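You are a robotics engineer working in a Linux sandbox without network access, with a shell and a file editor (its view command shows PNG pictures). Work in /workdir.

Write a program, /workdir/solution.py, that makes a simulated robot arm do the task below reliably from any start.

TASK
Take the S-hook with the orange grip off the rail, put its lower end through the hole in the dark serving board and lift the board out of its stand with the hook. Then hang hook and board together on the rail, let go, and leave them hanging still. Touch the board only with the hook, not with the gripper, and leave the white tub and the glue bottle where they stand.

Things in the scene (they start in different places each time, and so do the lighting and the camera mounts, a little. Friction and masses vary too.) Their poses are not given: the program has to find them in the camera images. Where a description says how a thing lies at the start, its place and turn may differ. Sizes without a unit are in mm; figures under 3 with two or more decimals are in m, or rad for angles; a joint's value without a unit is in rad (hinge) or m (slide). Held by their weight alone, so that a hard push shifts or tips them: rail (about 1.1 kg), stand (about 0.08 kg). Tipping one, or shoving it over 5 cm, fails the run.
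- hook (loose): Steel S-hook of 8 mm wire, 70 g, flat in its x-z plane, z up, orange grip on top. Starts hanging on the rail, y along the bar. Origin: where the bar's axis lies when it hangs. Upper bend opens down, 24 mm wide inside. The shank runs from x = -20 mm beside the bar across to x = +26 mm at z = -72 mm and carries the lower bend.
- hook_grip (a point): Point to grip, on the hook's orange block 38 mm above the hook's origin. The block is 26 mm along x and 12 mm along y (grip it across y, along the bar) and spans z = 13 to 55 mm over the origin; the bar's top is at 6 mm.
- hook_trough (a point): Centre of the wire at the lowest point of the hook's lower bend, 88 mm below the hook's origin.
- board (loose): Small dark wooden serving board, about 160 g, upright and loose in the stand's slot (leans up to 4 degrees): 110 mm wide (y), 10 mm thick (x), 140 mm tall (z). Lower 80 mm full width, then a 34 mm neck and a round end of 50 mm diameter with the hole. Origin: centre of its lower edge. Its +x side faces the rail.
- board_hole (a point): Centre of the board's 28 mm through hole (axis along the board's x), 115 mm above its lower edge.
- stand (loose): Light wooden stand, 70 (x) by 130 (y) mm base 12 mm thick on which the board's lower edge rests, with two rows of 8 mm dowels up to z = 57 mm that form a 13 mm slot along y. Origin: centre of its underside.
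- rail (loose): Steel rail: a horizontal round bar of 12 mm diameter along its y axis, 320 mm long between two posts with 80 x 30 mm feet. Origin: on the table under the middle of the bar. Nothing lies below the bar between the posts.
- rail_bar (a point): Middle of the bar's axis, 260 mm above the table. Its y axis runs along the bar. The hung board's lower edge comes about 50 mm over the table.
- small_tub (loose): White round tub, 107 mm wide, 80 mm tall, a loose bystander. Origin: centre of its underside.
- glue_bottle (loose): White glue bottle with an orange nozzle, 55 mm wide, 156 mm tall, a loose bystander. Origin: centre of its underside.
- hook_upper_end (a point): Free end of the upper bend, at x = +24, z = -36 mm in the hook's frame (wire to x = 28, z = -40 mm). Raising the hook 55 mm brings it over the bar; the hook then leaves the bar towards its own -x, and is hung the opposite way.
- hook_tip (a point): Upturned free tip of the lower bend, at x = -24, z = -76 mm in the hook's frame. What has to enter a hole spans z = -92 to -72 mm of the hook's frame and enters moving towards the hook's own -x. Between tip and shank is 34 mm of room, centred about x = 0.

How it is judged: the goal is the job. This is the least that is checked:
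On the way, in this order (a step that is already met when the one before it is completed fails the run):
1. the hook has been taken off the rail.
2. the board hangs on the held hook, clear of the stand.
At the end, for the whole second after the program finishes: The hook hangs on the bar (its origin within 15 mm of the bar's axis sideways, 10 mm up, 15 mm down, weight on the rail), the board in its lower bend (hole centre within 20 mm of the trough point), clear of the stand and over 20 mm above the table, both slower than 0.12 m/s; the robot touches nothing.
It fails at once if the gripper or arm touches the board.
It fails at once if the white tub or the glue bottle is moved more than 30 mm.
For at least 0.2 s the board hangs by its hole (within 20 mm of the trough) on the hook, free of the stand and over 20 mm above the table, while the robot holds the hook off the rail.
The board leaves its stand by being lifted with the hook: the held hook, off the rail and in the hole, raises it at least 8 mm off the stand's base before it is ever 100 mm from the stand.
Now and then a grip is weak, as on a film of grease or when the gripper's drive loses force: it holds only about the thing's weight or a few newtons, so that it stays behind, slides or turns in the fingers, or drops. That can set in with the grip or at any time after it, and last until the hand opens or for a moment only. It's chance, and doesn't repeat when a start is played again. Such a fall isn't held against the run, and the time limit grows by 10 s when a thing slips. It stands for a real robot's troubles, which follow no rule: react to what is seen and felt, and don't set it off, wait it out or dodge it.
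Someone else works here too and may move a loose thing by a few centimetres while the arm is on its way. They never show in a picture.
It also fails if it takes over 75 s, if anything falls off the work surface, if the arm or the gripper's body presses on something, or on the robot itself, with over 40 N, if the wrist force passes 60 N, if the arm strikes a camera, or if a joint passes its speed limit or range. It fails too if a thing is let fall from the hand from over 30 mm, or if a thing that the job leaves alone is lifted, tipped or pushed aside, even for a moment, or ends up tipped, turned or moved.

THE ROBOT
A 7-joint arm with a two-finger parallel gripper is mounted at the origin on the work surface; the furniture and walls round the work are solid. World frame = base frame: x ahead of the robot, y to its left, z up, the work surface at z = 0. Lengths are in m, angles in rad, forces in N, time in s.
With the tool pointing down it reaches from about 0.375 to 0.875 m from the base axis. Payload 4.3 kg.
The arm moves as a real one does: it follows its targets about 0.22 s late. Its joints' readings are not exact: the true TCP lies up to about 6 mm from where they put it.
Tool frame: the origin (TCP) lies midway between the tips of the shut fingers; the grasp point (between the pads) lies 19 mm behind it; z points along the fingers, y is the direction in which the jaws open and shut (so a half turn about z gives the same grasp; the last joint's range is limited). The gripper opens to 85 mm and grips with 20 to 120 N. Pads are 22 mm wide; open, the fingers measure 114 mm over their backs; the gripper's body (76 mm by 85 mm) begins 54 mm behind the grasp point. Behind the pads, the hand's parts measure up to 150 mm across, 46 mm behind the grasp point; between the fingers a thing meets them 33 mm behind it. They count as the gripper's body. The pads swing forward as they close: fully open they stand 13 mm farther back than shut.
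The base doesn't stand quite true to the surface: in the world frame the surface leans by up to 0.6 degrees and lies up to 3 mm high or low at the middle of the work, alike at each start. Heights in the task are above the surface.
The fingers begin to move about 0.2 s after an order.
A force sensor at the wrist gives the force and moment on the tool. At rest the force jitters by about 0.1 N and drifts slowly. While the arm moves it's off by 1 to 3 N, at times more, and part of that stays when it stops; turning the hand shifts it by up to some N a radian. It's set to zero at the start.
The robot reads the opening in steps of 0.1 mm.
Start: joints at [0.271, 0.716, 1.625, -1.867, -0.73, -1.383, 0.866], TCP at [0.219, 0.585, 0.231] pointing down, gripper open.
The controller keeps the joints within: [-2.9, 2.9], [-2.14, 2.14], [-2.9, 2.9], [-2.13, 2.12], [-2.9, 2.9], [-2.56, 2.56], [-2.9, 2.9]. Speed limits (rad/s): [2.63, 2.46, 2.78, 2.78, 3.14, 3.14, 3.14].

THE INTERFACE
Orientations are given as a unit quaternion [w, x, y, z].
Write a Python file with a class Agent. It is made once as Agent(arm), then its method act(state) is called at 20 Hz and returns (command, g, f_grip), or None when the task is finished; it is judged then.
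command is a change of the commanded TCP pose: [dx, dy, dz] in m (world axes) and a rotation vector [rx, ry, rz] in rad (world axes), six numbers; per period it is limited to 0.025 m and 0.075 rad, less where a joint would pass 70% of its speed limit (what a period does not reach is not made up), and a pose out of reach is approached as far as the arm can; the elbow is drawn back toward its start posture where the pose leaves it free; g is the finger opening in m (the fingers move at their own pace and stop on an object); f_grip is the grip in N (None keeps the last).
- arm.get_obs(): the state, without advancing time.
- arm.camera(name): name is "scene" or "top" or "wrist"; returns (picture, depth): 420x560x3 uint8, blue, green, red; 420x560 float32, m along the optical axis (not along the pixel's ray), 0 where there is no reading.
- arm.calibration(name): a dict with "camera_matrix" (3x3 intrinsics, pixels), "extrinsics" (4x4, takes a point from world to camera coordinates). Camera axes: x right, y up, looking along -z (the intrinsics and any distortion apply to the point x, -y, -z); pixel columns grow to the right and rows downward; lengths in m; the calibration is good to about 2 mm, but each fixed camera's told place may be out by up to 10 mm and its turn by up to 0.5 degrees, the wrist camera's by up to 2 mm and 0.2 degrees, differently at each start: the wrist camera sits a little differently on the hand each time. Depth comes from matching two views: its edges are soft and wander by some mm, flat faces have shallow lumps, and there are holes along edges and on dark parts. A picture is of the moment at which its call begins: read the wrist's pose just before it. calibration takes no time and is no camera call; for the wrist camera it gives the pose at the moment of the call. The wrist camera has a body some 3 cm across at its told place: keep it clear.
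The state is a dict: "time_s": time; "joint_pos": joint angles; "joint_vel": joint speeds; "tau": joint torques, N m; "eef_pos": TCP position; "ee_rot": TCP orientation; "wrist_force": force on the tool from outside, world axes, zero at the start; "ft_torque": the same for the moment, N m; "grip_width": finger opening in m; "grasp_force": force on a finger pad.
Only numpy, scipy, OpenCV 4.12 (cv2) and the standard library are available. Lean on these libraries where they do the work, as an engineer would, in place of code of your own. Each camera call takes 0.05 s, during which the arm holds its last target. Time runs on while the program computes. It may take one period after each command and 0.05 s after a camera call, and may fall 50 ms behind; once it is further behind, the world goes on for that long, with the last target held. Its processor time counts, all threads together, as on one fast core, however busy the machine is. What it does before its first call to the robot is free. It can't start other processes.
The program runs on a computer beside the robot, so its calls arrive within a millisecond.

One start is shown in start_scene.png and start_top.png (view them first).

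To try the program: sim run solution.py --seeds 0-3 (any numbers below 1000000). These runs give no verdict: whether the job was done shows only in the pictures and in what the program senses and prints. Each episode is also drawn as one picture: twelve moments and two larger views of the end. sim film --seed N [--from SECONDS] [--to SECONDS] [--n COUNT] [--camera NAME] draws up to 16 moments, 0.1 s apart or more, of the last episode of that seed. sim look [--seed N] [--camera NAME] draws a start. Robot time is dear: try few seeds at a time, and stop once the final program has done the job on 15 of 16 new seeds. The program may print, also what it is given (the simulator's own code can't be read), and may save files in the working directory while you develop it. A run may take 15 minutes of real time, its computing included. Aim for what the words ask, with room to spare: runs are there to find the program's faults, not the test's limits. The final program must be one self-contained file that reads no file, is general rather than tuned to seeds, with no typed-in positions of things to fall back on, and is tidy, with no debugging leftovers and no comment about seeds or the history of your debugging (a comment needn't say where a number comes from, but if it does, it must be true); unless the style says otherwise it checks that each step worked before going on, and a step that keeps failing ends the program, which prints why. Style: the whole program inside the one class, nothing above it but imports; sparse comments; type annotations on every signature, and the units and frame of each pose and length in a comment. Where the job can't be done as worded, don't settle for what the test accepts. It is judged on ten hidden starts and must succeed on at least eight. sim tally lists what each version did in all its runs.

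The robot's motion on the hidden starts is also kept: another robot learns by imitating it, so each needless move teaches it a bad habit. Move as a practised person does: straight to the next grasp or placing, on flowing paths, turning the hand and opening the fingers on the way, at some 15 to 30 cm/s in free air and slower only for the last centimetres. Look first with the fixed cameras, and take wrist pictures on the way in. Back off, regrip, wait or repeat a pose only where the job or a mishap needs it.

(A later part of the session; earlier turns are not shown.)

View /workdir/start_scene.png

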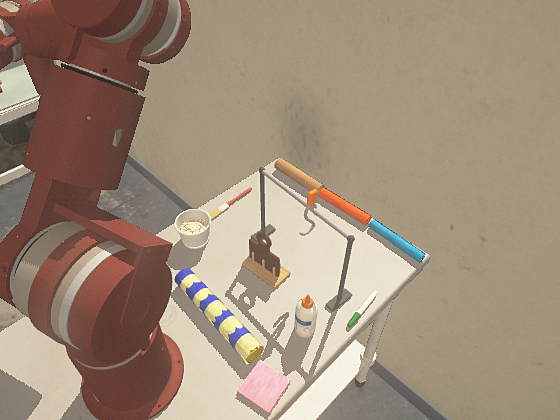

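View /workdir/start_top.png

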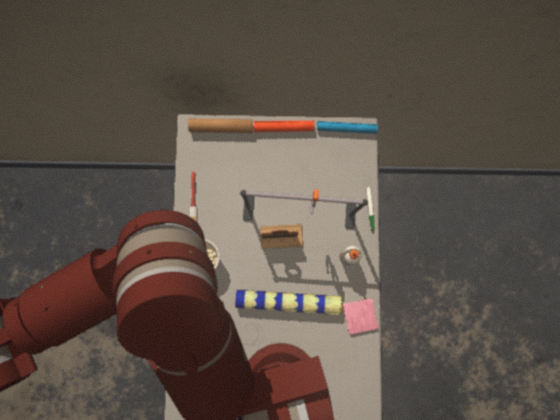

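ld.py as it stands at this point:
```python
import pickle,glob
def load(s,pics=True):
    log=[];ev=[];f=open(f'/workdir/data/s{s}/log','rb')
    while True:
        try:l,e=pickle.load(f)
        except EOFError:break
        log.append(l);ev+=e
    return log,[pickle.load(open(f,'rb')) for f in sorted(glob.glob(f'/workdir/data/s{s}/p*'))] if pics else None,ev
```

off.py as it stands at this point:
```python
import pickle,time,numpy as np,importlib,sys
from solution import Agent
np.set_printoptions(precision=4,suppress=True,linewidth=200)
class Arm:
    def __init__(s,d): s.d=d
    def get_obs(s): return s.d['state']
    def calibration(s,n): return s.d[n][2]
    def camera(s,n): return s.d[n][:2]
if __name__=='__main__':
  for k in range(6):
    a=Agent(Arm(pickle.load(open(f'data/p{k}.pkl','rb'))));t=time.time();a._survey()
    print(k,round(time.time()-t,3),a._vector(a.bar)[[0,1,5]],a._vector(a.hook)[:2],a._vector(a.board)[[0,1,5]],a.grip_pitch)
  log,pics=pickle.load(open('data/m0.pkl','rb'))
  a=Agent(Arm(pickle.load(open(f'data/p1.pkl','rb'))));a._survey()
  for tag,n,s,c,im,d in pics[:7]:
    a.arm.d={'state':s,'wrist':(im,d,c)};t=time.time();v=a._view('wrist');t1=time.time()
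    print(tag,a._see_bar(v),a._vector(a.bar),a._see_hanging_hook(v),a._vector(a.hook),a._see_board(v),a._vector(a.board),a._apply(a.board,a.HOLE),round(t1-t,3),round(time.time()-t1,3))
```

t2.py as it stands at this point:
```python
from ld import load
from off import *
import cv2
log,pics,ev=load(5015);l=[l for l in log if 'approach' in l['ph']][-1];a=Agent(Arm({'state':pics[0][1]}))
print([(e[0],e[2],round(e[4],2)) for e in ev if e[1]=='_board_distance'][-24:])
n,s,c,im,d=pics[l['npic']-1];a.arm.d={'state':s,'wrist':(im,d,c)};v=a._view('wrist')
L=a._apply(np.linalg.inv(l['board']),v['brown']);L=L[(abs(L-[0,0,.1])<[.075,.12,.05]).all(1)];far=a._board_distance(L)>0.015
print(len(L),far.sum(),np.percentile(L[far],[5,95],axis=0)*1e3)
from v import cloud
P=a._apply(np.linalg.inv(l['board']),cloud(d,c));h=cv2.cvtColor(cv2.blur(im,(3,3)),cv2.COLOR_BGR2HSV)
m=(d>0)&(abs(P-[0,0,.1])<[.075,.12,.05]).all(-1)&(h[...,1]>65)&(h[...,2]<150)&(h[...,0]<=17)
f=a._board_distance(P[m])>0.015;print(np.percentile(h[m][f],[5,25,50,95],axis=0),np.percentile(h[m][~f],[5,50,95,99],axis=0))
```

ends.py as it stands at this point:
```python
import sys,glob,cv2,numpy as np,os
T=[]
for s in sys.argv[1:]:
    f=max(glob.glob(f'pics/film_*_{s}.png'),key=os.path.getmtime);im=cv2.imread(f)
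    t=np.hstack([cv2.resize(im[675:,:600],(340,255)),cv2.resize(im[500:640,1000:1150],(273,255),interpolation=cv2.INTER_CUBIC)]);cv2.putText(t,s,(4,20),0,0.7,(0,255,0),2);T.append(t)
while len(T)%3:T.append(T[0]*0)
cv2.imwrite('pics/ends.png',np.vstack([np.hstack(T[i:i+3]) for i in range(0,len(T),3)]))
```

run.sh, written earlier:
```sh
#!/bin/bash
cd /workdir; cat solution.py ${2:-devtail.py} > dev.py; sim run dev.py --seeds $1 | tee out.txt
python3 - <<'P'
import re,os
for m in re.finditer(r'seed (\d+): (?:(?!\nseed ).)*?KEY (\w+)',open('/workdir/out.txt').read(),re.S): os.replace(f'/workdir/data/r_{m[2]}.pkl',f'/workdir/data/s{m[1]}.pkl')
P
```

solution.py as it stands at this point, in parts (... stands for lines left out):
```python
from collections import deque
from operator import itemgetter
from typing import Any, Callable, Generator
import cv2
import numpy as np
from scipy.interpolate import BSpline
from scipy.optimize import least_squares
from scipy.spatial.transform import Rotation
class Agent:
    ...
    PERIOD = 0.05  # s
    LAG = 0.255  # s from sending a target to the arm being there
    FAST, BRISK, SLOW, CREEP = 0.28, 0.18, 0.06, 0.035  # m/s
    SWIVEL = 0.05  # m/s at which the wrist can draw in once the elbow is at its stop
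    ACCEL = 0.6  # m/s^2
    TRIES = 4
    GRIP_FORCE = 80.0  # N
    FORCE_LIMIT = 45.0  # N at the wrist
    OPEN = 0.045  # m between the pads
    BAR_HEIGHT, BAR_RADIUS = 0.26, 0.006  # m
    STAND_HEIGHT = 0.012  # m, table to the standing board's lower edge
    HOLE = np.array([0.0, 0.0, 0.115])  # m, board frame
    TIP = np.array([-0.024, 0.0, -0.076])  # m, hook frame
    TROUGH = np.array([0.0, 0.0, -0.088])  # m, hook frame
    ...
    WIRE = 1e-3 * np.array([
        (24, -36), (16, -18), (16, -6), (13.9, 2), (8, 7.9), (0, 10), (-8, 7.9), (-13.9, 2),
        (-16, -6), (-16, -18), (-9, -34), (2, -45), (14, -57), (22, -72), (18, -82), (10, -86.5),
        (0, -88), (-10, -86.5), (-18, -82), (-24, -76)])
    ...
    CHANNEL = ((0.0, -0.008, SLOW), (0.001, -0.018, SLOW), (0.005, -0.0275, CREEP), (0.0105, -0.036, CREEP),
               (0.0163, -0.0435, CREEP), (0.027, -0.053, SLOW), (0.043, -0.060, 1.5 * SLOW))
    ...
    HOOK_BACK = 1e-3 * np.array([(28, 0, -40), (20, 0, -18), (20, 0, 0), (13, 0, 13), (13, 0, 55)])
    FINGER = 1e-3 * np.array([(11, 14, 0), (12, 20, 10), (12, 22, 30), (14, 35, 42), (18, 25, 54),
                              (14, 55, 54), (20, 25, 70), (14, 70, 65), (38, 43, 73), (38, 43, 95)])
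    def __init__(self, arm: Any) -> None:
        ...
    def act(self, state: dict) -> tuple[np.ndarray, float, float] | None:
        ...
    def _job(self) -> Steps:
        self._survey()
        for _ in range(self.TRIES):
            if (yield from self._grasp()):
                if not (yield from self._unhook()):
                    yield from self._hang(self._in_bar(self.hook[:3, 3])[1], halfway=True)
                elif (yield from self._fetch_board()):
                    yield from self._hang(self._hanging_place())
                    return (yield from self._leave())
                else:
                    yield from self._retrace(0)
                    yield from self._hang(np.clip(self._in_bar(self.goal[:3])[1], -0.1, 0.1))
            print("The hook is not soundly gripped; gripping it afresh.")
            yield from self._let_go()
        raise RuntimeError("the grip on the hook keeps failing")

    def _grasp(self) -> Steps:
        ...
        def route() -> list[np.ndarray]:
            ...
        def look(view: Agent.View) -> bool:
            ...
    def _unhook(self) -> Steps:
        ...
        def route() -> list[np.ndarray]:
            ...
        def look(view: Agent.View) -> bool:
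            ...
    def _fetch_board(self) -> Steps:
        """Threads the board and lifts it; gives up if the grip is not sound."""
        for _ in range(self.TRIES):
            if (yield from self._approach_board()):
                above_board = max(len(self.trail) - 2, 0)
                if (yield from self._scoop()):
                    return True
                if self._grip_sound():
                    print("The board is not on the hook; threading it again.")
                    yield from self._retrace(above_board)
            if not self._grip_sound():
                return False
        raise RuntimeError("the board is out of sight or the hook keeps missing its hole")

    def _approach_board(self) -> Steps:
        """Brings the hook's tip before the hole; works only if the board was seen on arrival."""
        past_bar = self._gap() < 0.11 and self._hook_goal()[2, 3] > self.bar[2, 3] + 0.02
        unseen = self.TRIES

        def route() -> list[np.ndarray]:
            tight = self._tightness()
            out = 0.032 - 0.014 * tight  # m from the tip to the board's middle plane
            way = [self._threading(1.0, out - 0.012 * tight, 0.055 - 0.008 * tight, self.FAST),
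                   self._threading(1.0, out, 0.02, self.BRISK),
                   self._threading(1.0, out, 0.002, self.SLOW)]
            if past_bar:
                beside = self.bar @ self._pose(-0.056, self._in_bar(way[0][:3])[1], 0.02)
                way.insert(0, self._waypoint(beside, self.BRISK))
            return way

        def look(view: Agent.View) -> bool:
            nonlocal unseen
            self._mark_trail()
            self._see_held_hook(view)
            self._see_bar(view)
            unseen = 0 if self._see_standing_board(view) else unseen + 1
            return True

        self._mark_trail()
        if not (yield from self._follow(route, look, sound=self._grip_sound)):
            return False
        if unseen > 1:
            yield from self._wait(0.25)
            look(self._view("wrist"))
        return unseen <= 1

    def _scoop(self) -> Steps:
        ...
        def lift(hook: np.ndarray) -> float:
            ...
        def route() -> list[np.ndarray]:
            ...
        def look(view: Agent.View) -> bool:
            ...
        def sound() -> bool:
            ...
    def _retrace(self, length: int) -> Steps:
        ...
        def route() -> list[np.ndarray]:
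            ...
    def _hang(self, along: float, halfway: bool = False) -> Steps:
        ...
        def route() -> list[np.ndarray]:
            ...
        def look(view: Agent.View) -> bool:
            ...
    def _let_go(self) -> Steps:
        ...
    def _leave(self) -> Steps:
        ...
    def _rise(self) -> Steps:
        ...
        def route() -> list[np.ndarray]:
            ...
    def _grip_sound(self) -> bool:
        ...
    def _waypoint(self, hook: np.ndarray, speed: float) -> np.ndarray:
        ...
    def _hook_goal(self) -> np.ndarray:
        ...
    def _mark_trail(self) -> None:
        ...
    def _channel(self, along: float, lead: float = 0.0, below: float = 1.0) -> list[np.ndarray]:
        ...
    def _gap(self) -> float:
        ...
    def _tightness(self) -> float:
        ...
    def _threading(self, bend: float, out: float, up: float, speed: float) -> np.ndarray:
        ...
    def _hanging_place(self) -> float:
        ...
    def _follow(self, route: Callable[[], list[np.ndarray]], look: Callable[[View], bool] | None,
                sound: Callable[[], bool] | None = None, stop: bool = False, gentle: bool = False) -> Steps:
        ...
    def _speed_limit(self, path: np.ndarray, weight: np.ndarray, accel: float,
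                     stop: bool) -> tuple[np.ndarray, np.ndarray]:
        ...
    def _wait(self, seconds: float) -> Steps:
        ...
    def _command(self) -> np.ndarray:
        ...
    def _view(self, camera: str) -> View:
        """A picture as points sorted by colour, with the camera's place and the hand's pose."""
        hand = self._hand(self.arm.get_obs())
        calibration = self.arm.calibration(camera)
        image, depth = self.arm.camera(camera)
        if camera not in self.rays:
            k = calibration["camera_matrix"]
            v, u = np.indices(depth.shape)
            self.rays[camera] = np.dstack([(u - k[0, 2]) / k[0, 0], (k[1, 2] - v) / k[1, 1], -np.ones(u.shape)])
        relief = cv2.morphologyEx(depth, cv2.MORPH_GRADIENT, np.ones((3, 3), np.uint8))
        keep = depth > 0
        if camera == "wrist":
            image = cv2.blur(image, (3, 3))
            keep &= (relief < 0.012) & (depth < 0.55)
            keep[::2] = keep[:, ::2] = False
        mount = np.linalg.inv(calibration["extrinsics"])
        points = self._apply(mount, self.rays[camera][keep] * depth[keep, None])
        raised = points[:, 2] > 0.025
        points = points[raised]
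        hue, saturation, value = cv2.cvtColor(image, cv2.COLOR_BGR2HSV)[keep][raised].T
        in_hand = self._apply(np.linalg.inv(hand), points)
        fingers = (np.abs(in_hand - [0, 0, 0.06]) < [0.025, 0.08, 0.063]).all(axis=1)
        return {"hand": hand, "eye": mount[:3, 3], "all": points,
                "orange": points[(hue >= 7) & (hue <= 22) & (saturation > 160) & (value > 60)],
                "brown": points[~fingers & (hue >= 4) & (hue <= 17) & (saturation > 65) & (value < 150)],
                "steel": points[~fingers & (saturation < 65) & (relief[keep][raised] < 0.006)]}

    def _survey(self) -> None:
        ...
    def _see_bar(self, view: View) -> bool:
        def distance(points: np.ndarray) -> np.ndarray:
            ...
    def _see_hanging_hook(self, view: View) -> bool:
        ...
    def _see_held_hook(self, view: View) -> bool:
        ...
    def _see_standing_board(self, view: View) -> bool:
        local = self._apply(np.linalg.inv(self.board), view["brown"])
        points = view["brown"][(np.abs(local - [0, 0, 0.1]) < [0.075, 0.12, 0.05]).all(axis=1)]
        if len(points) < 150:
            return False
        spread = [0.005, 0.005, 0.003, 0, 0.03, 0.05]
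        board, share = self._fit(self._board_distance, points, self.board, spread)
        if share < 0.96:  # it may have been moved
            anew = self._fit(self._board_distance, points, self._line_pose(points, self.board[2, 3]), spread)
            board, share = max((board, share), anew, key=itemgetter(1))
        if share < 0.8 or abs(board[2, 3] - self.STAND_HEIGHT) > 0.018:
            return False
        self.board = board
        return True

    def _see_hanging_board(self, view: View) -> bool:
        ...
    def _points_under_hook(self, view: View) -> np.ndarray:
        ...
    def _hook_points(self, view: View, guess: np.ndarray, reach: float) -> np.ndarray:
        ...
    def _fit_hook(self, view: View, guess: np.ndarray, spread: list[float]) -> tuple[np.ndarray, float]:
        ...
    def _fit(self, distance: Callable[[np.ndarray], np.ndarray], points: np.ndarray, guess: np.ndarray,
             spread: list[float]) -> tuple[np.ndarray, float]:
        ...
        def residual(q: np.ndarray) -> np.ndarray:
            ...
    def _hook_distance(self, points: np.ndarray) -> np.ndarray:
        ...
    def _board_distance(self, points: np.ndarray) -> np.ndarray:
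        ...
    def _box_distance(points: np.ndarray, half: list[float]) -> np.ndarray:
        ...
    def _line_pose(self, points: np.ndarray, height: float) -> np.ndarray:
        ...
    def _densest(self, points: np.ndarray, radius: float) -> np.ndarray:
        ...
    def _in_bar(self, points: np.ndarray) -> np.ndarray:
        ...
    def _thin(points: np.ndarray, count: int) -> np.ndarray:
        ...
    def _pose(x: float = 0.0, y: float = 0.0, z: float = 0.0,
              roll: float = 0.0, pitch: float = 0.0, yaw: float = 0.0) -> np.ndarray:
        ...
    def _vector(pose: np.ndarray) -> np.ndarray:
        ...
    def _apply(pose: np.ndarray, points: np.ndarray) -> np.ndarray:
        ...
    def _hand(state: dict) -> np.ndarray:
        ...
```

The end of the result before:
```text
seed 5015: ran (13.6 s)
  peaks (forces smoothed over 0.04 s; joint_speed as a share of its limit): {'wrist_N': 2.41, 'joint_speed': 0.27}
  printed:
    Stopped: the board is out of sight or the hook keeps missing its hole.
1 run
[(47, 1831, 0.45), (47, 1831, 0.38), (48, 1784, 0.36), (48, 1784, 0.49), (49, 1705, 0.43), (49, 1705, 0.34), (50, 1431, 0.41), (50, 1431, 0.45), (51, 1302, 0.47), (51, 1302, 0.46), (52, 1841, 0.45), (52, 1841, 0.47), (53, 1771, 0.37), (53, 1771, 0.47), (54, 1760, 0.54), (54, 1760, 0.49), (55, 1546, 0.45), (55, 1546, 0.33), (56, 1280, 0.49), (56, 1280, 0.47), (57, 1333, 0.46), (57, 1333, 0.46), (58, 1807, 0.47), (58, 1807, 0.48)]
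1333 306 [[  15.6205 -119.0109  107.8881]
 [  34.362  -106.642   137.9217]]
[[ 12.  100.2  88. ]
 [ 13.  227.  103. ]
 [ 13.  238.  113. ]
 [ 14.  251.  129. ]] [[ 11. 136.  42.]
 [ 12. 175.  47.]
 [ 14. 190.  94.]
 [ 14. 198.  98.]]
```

```bash
cd /workdir; python3 - <<'E'
s=open('solution.py').read()
s=s.replace('''                "brown": points[~fingers & (hue >= 4) & (hue <= 17) & (saturation > 65) & (value < 150)],''','''                "brown": points[~fingers & (hue >= 4) & (hue <= 17) & (value < 150)
                                & (saturation > 65) & (saturation < 220)],''')
s=s.replace('''[0.075, 0.12, 0.05]).all(axis=1)]
''','''[0.075, 0.12, 0.05]).all(axis=1)]
        points = self._densest(points, 0.068)  # leaves out a neighbour of like colour
''')
open('solution.py','w').write(s)
E
cat > t2.py <<'E'
from ld import load
from off import *
import cv2
np.set_printoptions(precision=1,suppress=True,linewidth=250,floatmode='fixed')
for sd in [5015,35,114,32,94,106,111,200,204,205,208,209,210,211,26,38]:
    log,pics,ev=load(sd);d={'state':pics[0][1]}
    for p in pics[:2]: d[p[0]]=(p[3],p[4],p[2])
    a=Agent(Arm(d));a._survey();c0=a.board.copy();ls=[l for l in log if 'scoop' in l['ph']] or [l for l in log if 'approach' in l['ph']][25:];l=ls[0];ok=''
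    for n,s,c,im,dp in pics[2:l['npic']]:
        a.arm.d={'state':s,'wrist':(im,dp,c)};v=a._view('wrist');ok+='+' if a._see_standing_board(v) else '.'
    print(sd,ok,'coarse',(c0-a.board)[:2,3]*1e3,'vs run',(a._apply(a.board,a.HOLE)-a._apply(l['board'],a.HOLE))*1e3)
    if sd==5015:
        v=a._view('wrist');b=a.board.copy();N=v['orange'][(v['orange'][:,2]<0.17)&(a._board_distance(a._apply(np.linalg.inv(b),v['orange']))>0.03)]
        B=v['brown'][(v['brown'][:,2]>0.1)&(a._board_distance(a._apply(np.linalg.inv(b),v['brown']))>0.03)&(v['brown'][:,2]<0.17)];print('  residual nozzle points',len(B))
        for off in([.062,0],[-.062,0],[0,.092],[.05,.07]):
            w=dict(v);w['brown']=np.vstack([v['brown'],B-np.r_[N.mean(0)[:2],0]+np.r_[a._apply(b,np.r_[off,0])[:2],0]]);a.board=b
            print('  ',off,a._see_standing_board(w),(a._apply(a.board,a.HOLE)-a._apply(b,a.HOLE))*1e3)
E
OMP_NUM_THREADS=1 python3 t2.py
```

```text
5015 ..............+++++...+++++++++++++++ coarse [-4.3 -4.9] vs run [ 1.0 -1.7 -0.4]
  residual nozzle points 46
   [0.062, 0] True [ 0.2 -0.0  0.1]
   [-0.062, 0] True [-0.0  0.2  0.1]
   [0, 0.092] True [0.0 0.1 0.0]
   [0.05, 0.07] True [0.0 0.1 0.0]
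35 ..........++++.++++++++++++++++++++++++++++++++++++++++++++ coarse [-13.5 -14.5] vs run [-0.4 -0.5 -0.1]
114 .........++...++++++++++++++++++++++++++++++++++++++ coarse [-18.0  -3.6] vs run [-0.0 -0.0 -0.0]
32 .........++++++++++++++++++++++++++++++ coarse [-9.4 -2.7] vs run [-0.0  0.0 -0.0]
94 .......++++++++++++.......++++++++++++++++ coarse [-9.5 -5.3] vs run [0.0 0.0 0.0]
106 .........+++.++++++++++++++++++++++++++++++++ coarse [-8.5 -5.8] vs run [-0.0 -0.0 -0.0]
111 .............++++++.++++++++++++++++ coarse [-8.7 -4.9] vs run [0.0 0.0 0.0]
200 ............+.+++++++++++++++++++++++++ coarse [-12.2 -12.0] vs run [-0.0 -0.0 -0.0]
204 ........+++++++++++++++++++++++++++++ coarse [ -1.3 -11.0] vs run [0.0 0.0 0.0]
205 ........++++++++++++++++++++++++++++++ coarse [-8.8 -7.7] vs run [-0.0  0.0 -0.0]
208 ........++++++++++++++...........++++++ coarse [ -1.9 -11.3] vs run [ 0.0 -0.0 -0.0]
209 .............+++++..+++....++++++++++ coarse [-19.3  -4.7] vs run [-0.0 -0.0  0.0]
210 ..........++++++++++++++++++++++++++++ coarse [-10.9  -2.8] vs run [-0.0  0.0  0.0]
211 ......+..+++++++++++....+++++++++++++ coarse [-13.0 -11.3] vs run [-0.0 -0.0 -0.0]
26 ..........+++..++++++++++++++++++++++++++ coarse [-17.5  -0.3] vs run [-0.1  0.0  0.0]
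38 ..........+++..+++++++++++++++++++++.......++++++. coarse [-2.8 -4.0] vs run [ 0.0 -0.0  0.0]
```

```bash
cd /workdir; sim run solution.py --seeds 5015,48,77 | grep -v -e drawn -e printed: | sed 's/(forces smoothed.*limit)//'; python3 ends.py 5015 48 77
```

View /workdir/pics/ends.png

```text
seed 5015: ran (17.3 s)
  peaks : {'wrist_N': 2.85, 'joint_speed': 0.27}
    Hook and board hang still on the rail.
seed 48: ran (17.25 s)
  peaks : {'wrist_N': 4.39, 'joint_speed': 0.26}
    Hook and board hang still on the rail.
seed 77: ran (16.4 s)
  peaks : {'wrist_N': 3.02, 'joint_speed': 0.32}
    Hook and board hang still on the rail.
3 run
```

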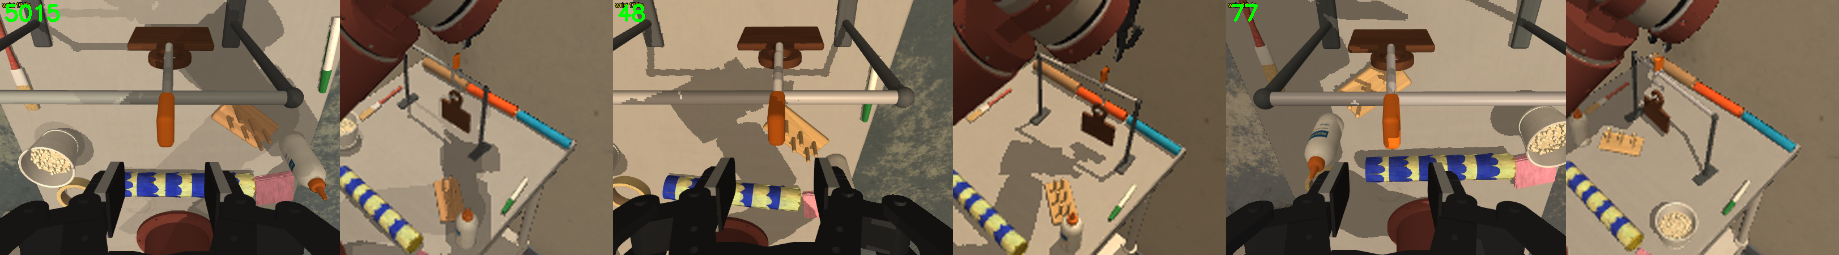

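```bash
cd /workdir; sim run solution.py --seeds 7000-7015 | grep -v -e drawn -e printed: | sed 's/(forces smoothed.*limit)//'; python3 ends.py $(seq 7000 7015)
```

View /workdir/pics/ends.png

```text
seed 7000: ran (26.55 s)
  peaks : {'wrist_N': 3.12, 'joint_speed': 0.37}
    The hook is not soundly gripped; gripping it afresh.
    The hook is not soundly gripped; gripping it afresh.
    The hook is not soundly gripped; gripping it afresh.
    Hook and board hang still on the rail.
seed 7001: ran (16.55 s)
  peaks : {'wrist_N': 6.79, 'joint_speed': 0.3}
    Hook and board hang still on the rail.
seed 7002: ran (16.75 s)
  peaks : {'wrist_N': 10.35, 'joint_speed': 0.27}
    Hook and board hang still on the rail.
seed 7003: ran (16.15 s)
  peaks : {'wrist_N': 2.94, 'joint_speed': 0.28}
    Hook and board hang still on the rail.
seed 7004: ran (15.8 s)
  peaks : {'wrist_N': 2.6, 'joint_speed': 0.27}
    Hook and board hang still on the rail.
seed 7005: ran (7.7 s)
  peaks : {'wrist_N': 1.86, 'joint_speed': 0.34}
    Stopped: the bar leaves no room to thread the board.
seed 7006: ran (16.95 s)
  peaks : {'wrist_N': 2.23, 'joint_speed': 0.31}
    Hook and board hang still on the rail.
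seed 7007: ran (15.8 s)
  peaks : {'wrist_N': 7.57, 'joint_speed': 0.26}
    Hook and board hang still on the rail.
seed 7008: ran (17.55 s)
  peaks : {'wrist_N': 5.5, 'joint_speed': 0.28}
    The hook is not soundly gripped; gripping it afresh.
    Hook and board hang still on the rail.
seed 7009: ran (16.1 s)
  peaks : {'wrist_N': 2.61, 'joint_speed': 0.34}
    Hook and board hang still on the rail.
seed 7010: ran (17.55 s)
  peaks : {'wrist_N': 3.0, 'joint_speed': 0.35}
    Hook and board hang still on the rail.
seed 7011: ran (16.4 s)
  peaks : {'wrist_N': 9.5, 'joint_speed': 0.27}
    Hook and board hang still on the rail.
seed 7012: ran (16.7 s)
  peaks : {'wrist_N': 3.08, 'joint_speed': 0.24}
    Hook and board hang still on the rail.
seed 7013: ran (16.25 s)
  peaks : {'wrist_N': 2.96, 'joint_speed': 0.32}
    Hook and board hang still on the rail.
seed 7014: ran (16.4 s)
  peaks : {'wrist_N': 7.77, 'joint_speed': 0.35}
    Hook and board hang still on the rail.
seed 7015: ran (30.1 s)
  peaks : {'wrist_N': 6.04, 'joint_speed': 0.31}
    The hook is not soundly gripped; gripping it afresh.
    The hook is not soundly gripped; gripping it afresh.
    The hook is not soundly gripped; gripping it afresh.
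    Hook and board hang still on the rail.
16 run
```

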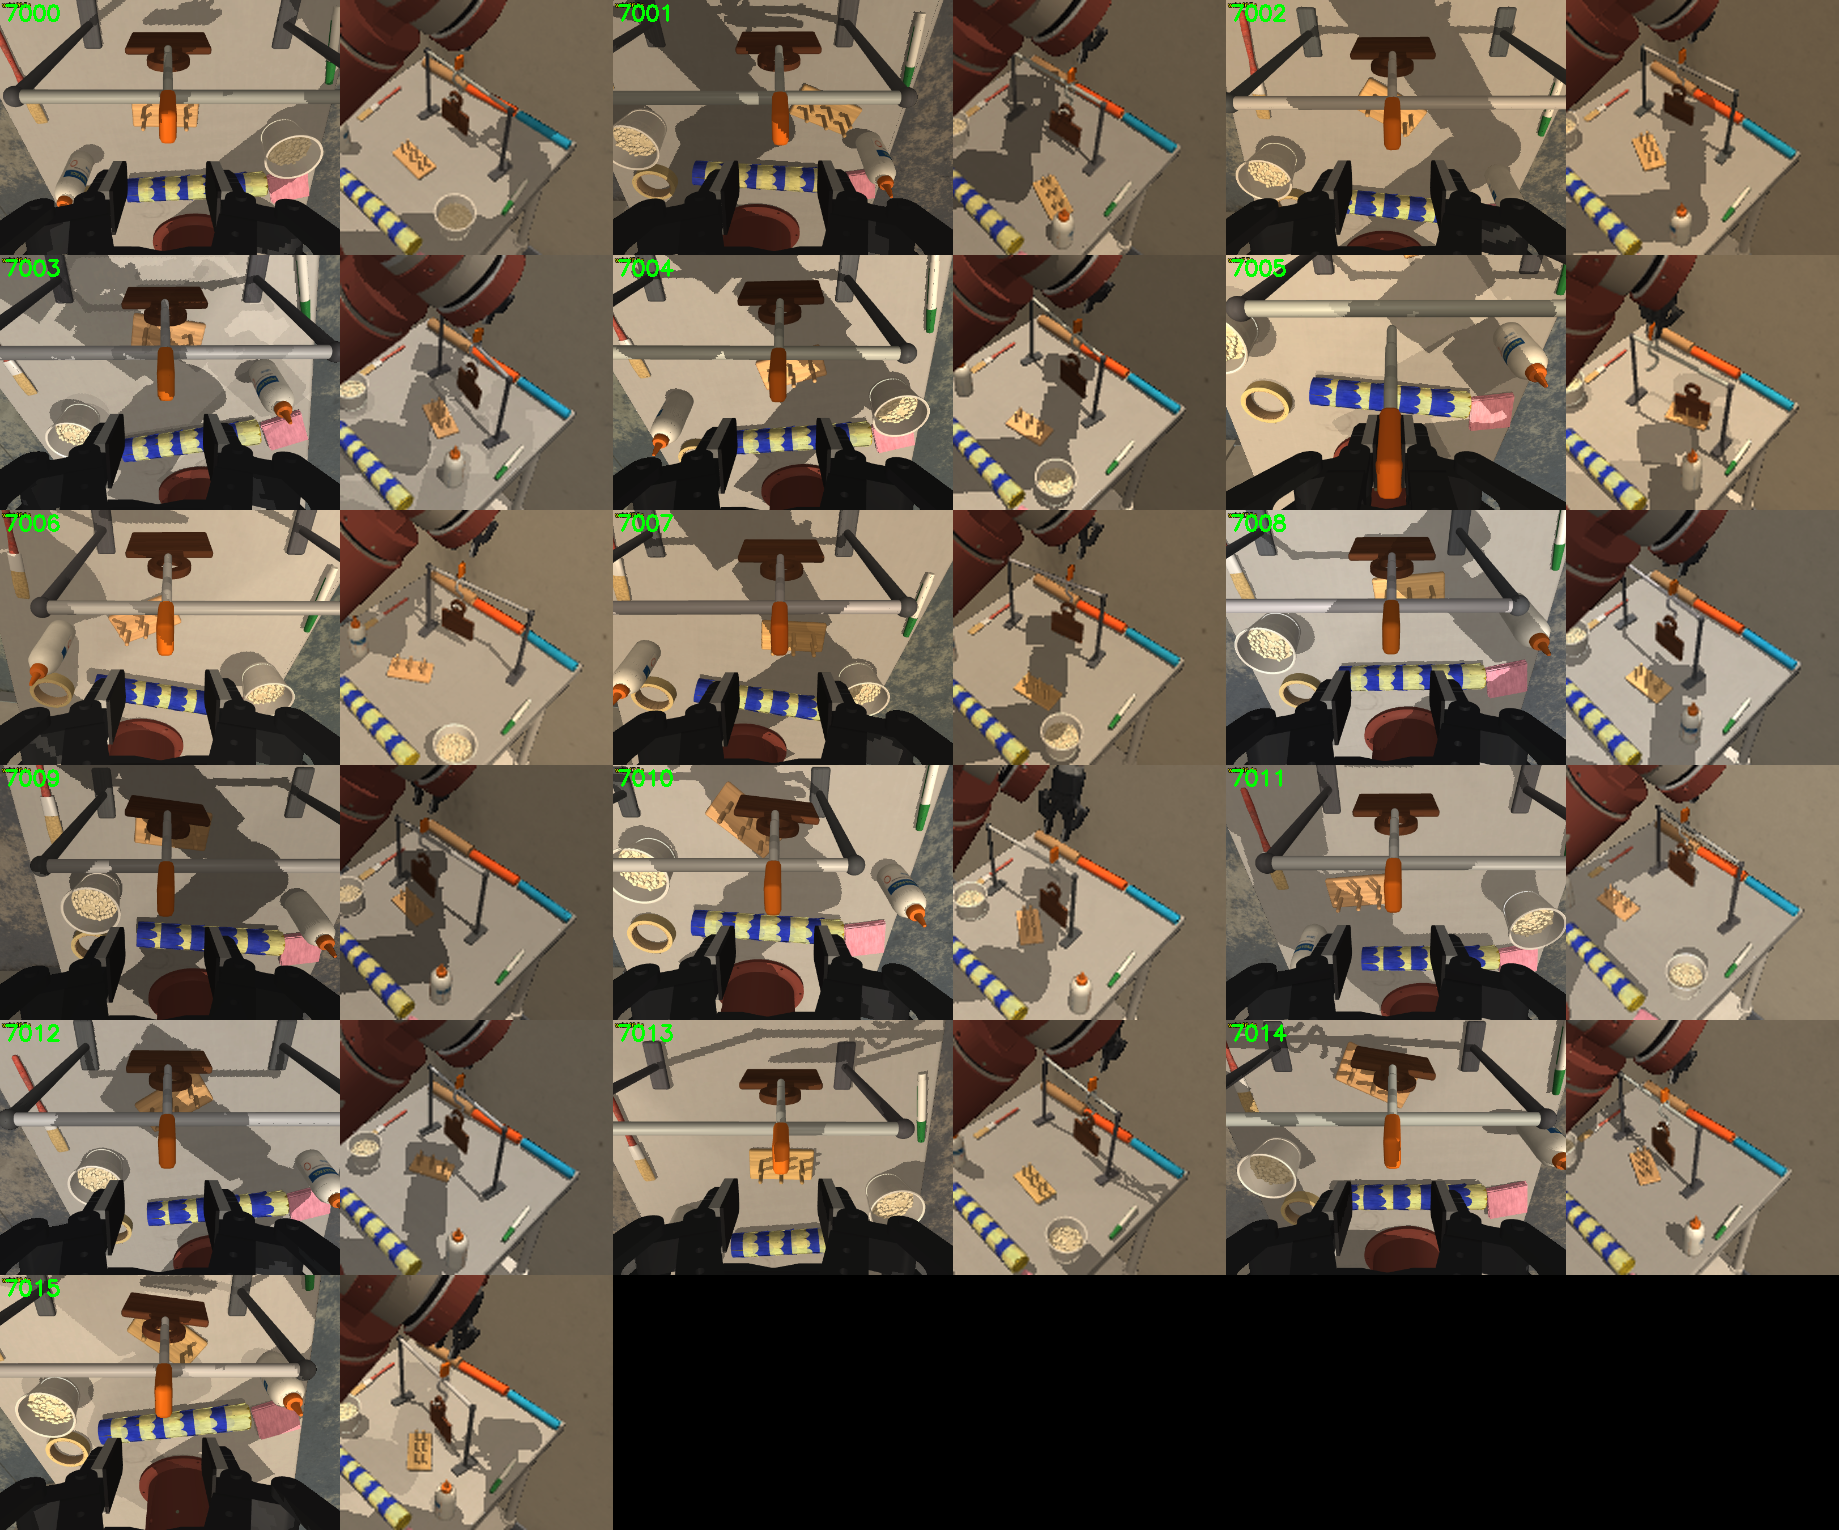

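```bash
cd /workdir; sim film --seed 7000 --from 4.6 --to 15.1 --n 16 --camera wrist; sim film --seed 7015 --from 4.4 --to 18.4 --n 16 --camera wrist; sim look --seed 7005 --camera top
```

```text
picture: /workdir/pics/part_2_7000.png
picture: /workdir/pics/part_3_7015.png
picture: /workdir/pics/look_141.png
```

View /workdir/pics/part_2_7000.png

View /workdir/pics/part_3_7015.png

View /workdir/pics/look_141.png

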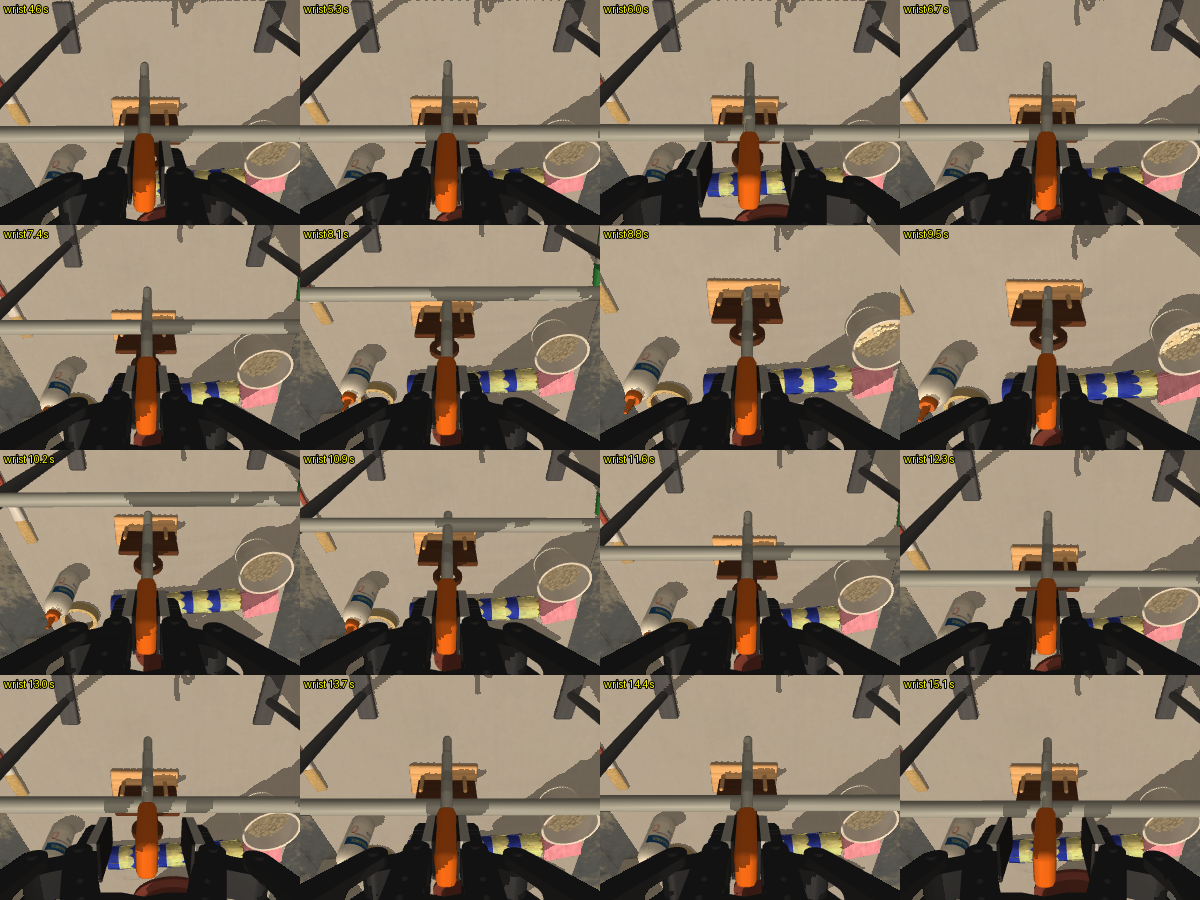

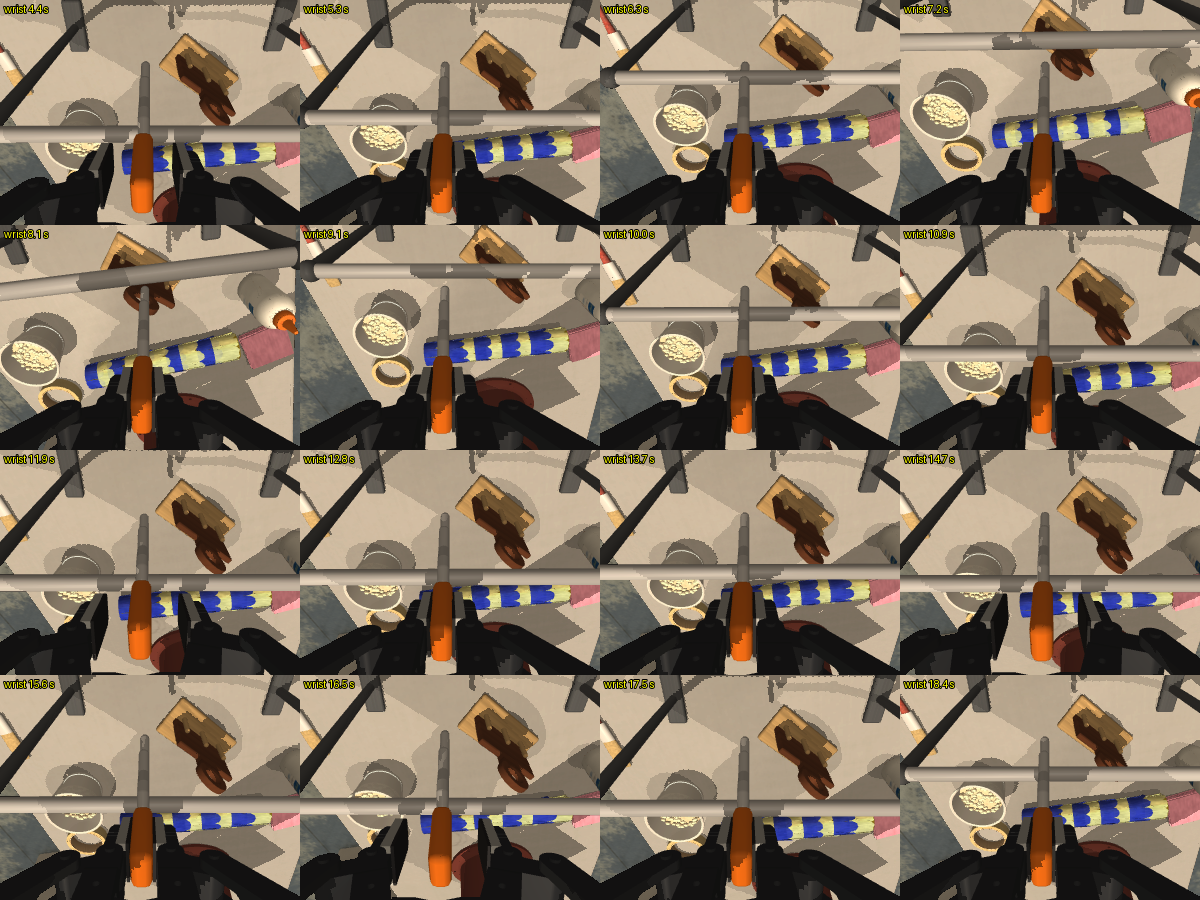

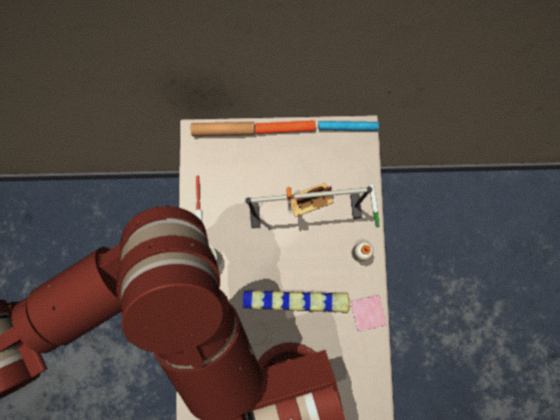

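```bash
cd /workdir; ./run.sh 7000,7015 | grep -v -e KEY -e drawn -e printed: | sed 's/(forces smoothed.*limit)//'; python3 sm.py 7000 7015
```

```text
seed 7000: ran (15.8 s)
  peaks : {'wrist_N': 7.28, 'joint_speed': 0.3}
    Hook and board hang still on the rail.
seed 7015: ran (17.3 s)
  peaks : {'wrist_N': 6.04, 'joint_speed': 0.32}
    Hook and board hang still on the rail.
2 run
s7000 T14.4 gap163 bx0.44 out-0.3 in1.0 hole4.2 tip[ 4.1 -0.4  1.7] slip[0.3 0.3]0.3 gf78 lost0 cpu112 gaps1 | grasp@0.0 unhoo@4.8 appro@6.5 scoop@7.5 hang@9.8 leave@12.8 leave@13.1 leave@14.0 @14.4
s7015 T15.9 gap75 bx0.43 out-0.7 in0.8 hole3.9 tip[4.8 4.0 0.1] slip[0.4 0.3]0.7 gf78 lost0 cpu111 gaps0 | grasp@0.0 unhoo@4.7 appro@6.5 scoop@8.8 hang@11.2 leave@14.5 leave@14.8 leave@15.7 @15.9
```

```bash
cd /workdir; python3 - <<'E'
s=open('solution.py').read()
s=s.replace("    TRIES = 4\n","    GRIP_TRIES, THREAD_TRIES = 8, 4\n")
s=s.replace("        self._survey()\n        for _ in range(self.TRIES):","        self._survey()\n        for _ in range(self.GRIP_TRIES):")
s=s.replace("for _ in range(self.TRIES):","for _ in range(self.THREAD_TRIES):")
s=s.replace("        unseen = self.TRIES\n","        unseen = np.inf  # pictures since the board was last seen\n")
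assert "self.TRIES" not in s
open('solution.py','w').write(s)
E
sim run solution.py --seeds 9000-9015 | grep -v -e drawn -e printed: | sed 's/(forces smoothed.*limit)//'; python3 ends.py $(seq 9000 9015); sim tally solution.py | tail -12
```

View /workdir/pics/ends.png

```text
seed 9000: ran (7.7 s)
  peaks : {'wrist_N': 2.38, 'joint_speed': 0.36}
    Stopped: the bar leaves no room to thread the board.
seed 9001: ran (17.4 s)
  peaks : {'wrist_N': 2.62, 'joint_speed': 0.32}
    Hook and board hang still on the rail.
seed 9002: ran (17.0 s)
  peaks : {'wrist_N': 5.08, 'joint_speed': 0.27}
    Hook and board hang still on the rail.
seed 9003: ran (16.95 s)
  peaks : {'wrist_N': 4.74, 'joint_speed': 0.32}
    Hook and board hang still on the rail.
seed 9004: ran (15.65 s)
  peaks : {'wrist_N': 8.34, 'joint_speed': 0.26}
    Hook and board hang still on the rail.
seed 9005: ran (17.3 s)
  peaks : {'wrist_N': 2.99, 'joint_speed': 0.39}
    Hook and board hang still on the rail.
seed 9006: ran (16.4 s)
  peaks : {'wrist_N': 2.67, 'joint_speed': 0.33}
    Hook and board hang still on the rail.
seed 9007: ran (16.3 s)
  peaks : {'wrist_N': 4.21, 'joint_speed': 0.33}
    Hook and board hang still on the rail.
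seed 9008: ran (15.3 s)
  peaks : {'wrist_N': 5.64, 'joint_speed': 0.28}
    Hook and board hang still on the rail.
seed 9009: ran (16.0 s)
  peaks : {'wrist_N': 2.77, 'joint_speed': 0.32}
    Hook and board hang still on the rail.
seed 9010: ran (15.55 s)
  peaks : {'wrist_N': 3.05, 'joint_speed': 0.31}
    Hook and board hang still on the rail.
seed 9011: ran (15.8 s)
  peaks : {'wrist_N': 9.28, 'joint_speed': 0.3}
    Hook and board hang still on the rail.
seed 9012: ran (16.25 s)
  peaks : {'wrist_N': 16.25, 'joint_speed': 0.29}
    Hook and board hang still on the rail.
seed 9013: ran (16.3 s)
  peaks : {'wrist_N': 3.15, 'joint_speed': 0.3}
    Hook and board hang still on the rail.
seed 9014: ran (18.7 s)
  peaks : {'wrist_N': 12.6, 'joint_speed': 0.31}
    The hook is not soundly gripped; gripping it afresh.
    Hook and board hang still on the rail.
seed 9015: ran (16.4 s)
  peaks : {'wrist_N': 2.86, 'joint_speed': 0.26}
    Hook and board hang still on the rail.
16 run
version 5, dev.py: 1 runs, on seeds 22; peak wrist force 17 N, highest fall 0 mm, largest shift of a thing to be left alone 0 mm
version 6, dev.py: 5 runs, on seeds 0-2,14,26; peak wrist force 73 N, highest fall 0 mm, largest shift of a thing to be left alone 0 mm
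version 7, dev.py: 1 runs, on seeds 26; peak wrist force 61 N, highest fall 0 mm, largest shift of a thing to be left alone 0 mm
version 8, dev.py: 15 runs, on seeds 0,26,38,200-211; peak wrist force 10 N, highest fall 0 mm, largest shift of a thing to be left alone 0 mm
version 9, dev.py: 6 runs, on seeds 200-203,206-207; peak wrist force 6 N, highest fall 0 mm, largest shift of a thing to be left alone 0 mm
version 10, dev.py: 7 runs, on seeds 35,67,94,106,111,114,200; peak wrist force 75 N, highest fall 0 mm, largest shift of a thing to be left alone 0 mm
version 11, dev.py: 3 runs, on seeds 32,35,114; peak wrist force 11 N, highest fall 0 mm, largest shift of a thing to be left alone 0 mm
version 12, solution.py: 16 runs, on seeds 5000-5015; peak wrist force 11 N, highest fall 0 mm, largest shift of a thing to be left alone 0 mm
version 13, dev.py: 1 runs, on seeds 5015; peak wrist force 2 N, highest fall 0 mm, largest shift of a thing to be left alone 0 mm
version 14, solution.py: 19 runs, on seeds 48,77,5015,7000-7015; peak wrist force 10 N, highest fall 0 mm, largest shift of a thing to be left alone 0 mm
version 15, dev.py: 2 runs, on seeds 7000,7015; peak wrist force 7 N, highest fall 0 mm, largest shift of a thing to be left alone 0 mm
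version 16, solution.py as it stands: 16 runs, on seeds 9000-9015; peak wrist force 16 N, highest fall 0 mm, largest shift of a thing to be left alone 0 mm
```

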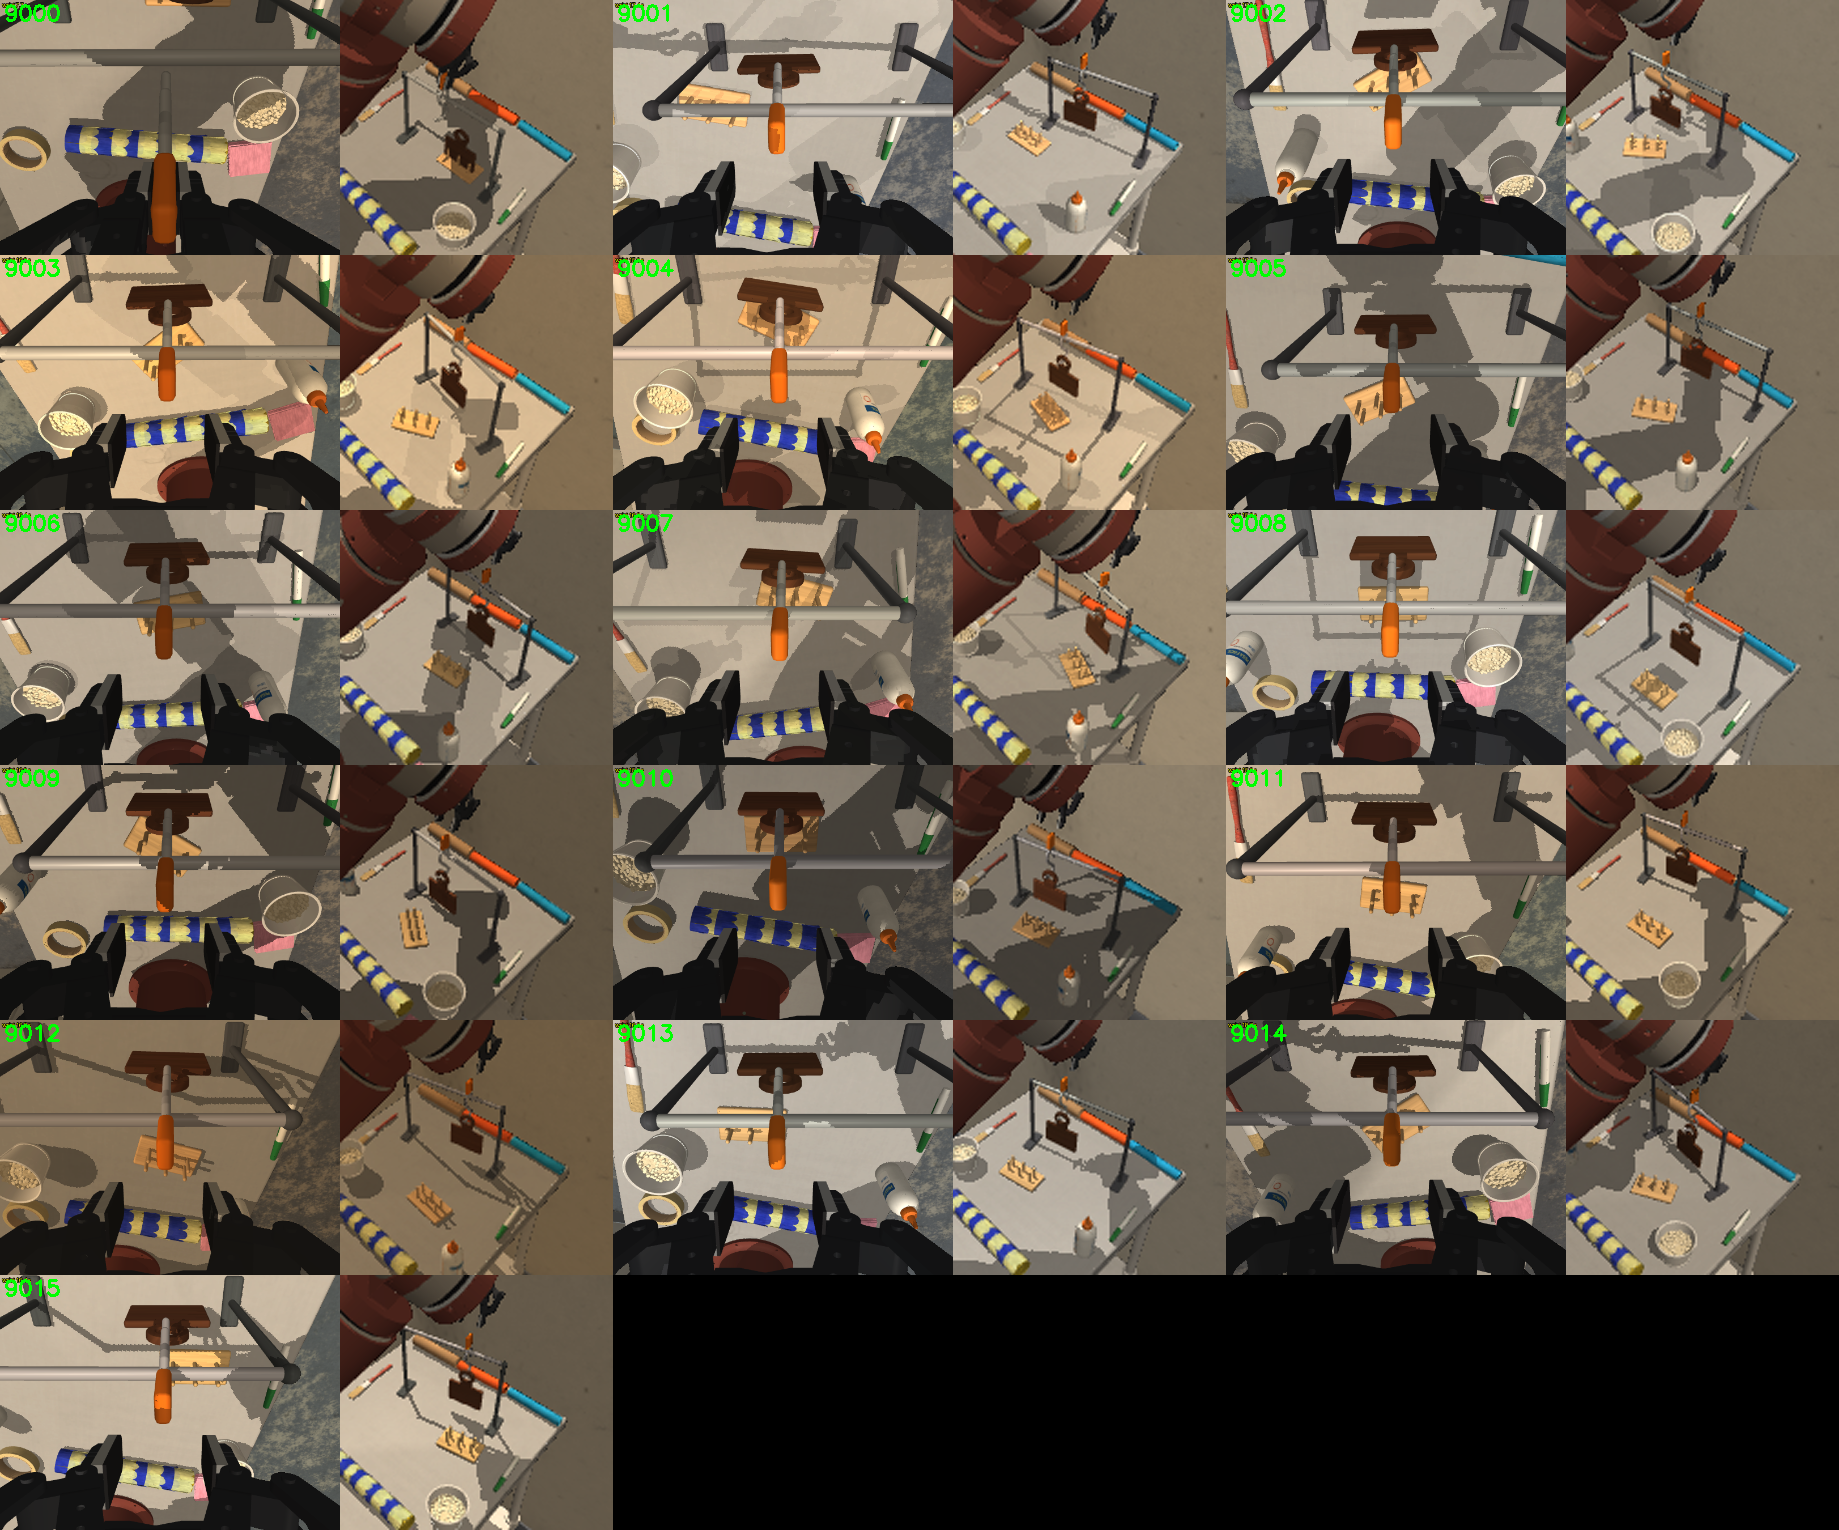

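```bash
cd /workdir; rm -rf data __pycache__ faults.pkl out.txt *.sh; for f in *.py; do [ $f = solution.py ] || rm $f; done; ls; grep -nE "open\(|pickle|seed|debug|TODO" solution.py; sim tally solution.py | tail -1
```

```text
pics
solution.py
start_scene.png
start_top.png
version 16, solution.py as it stands: 16 runs, on seeds 9000-9015; peak wrist force 16 N, highest fall 0 mm, largest shift of a thing to be left alone 0 mm
```

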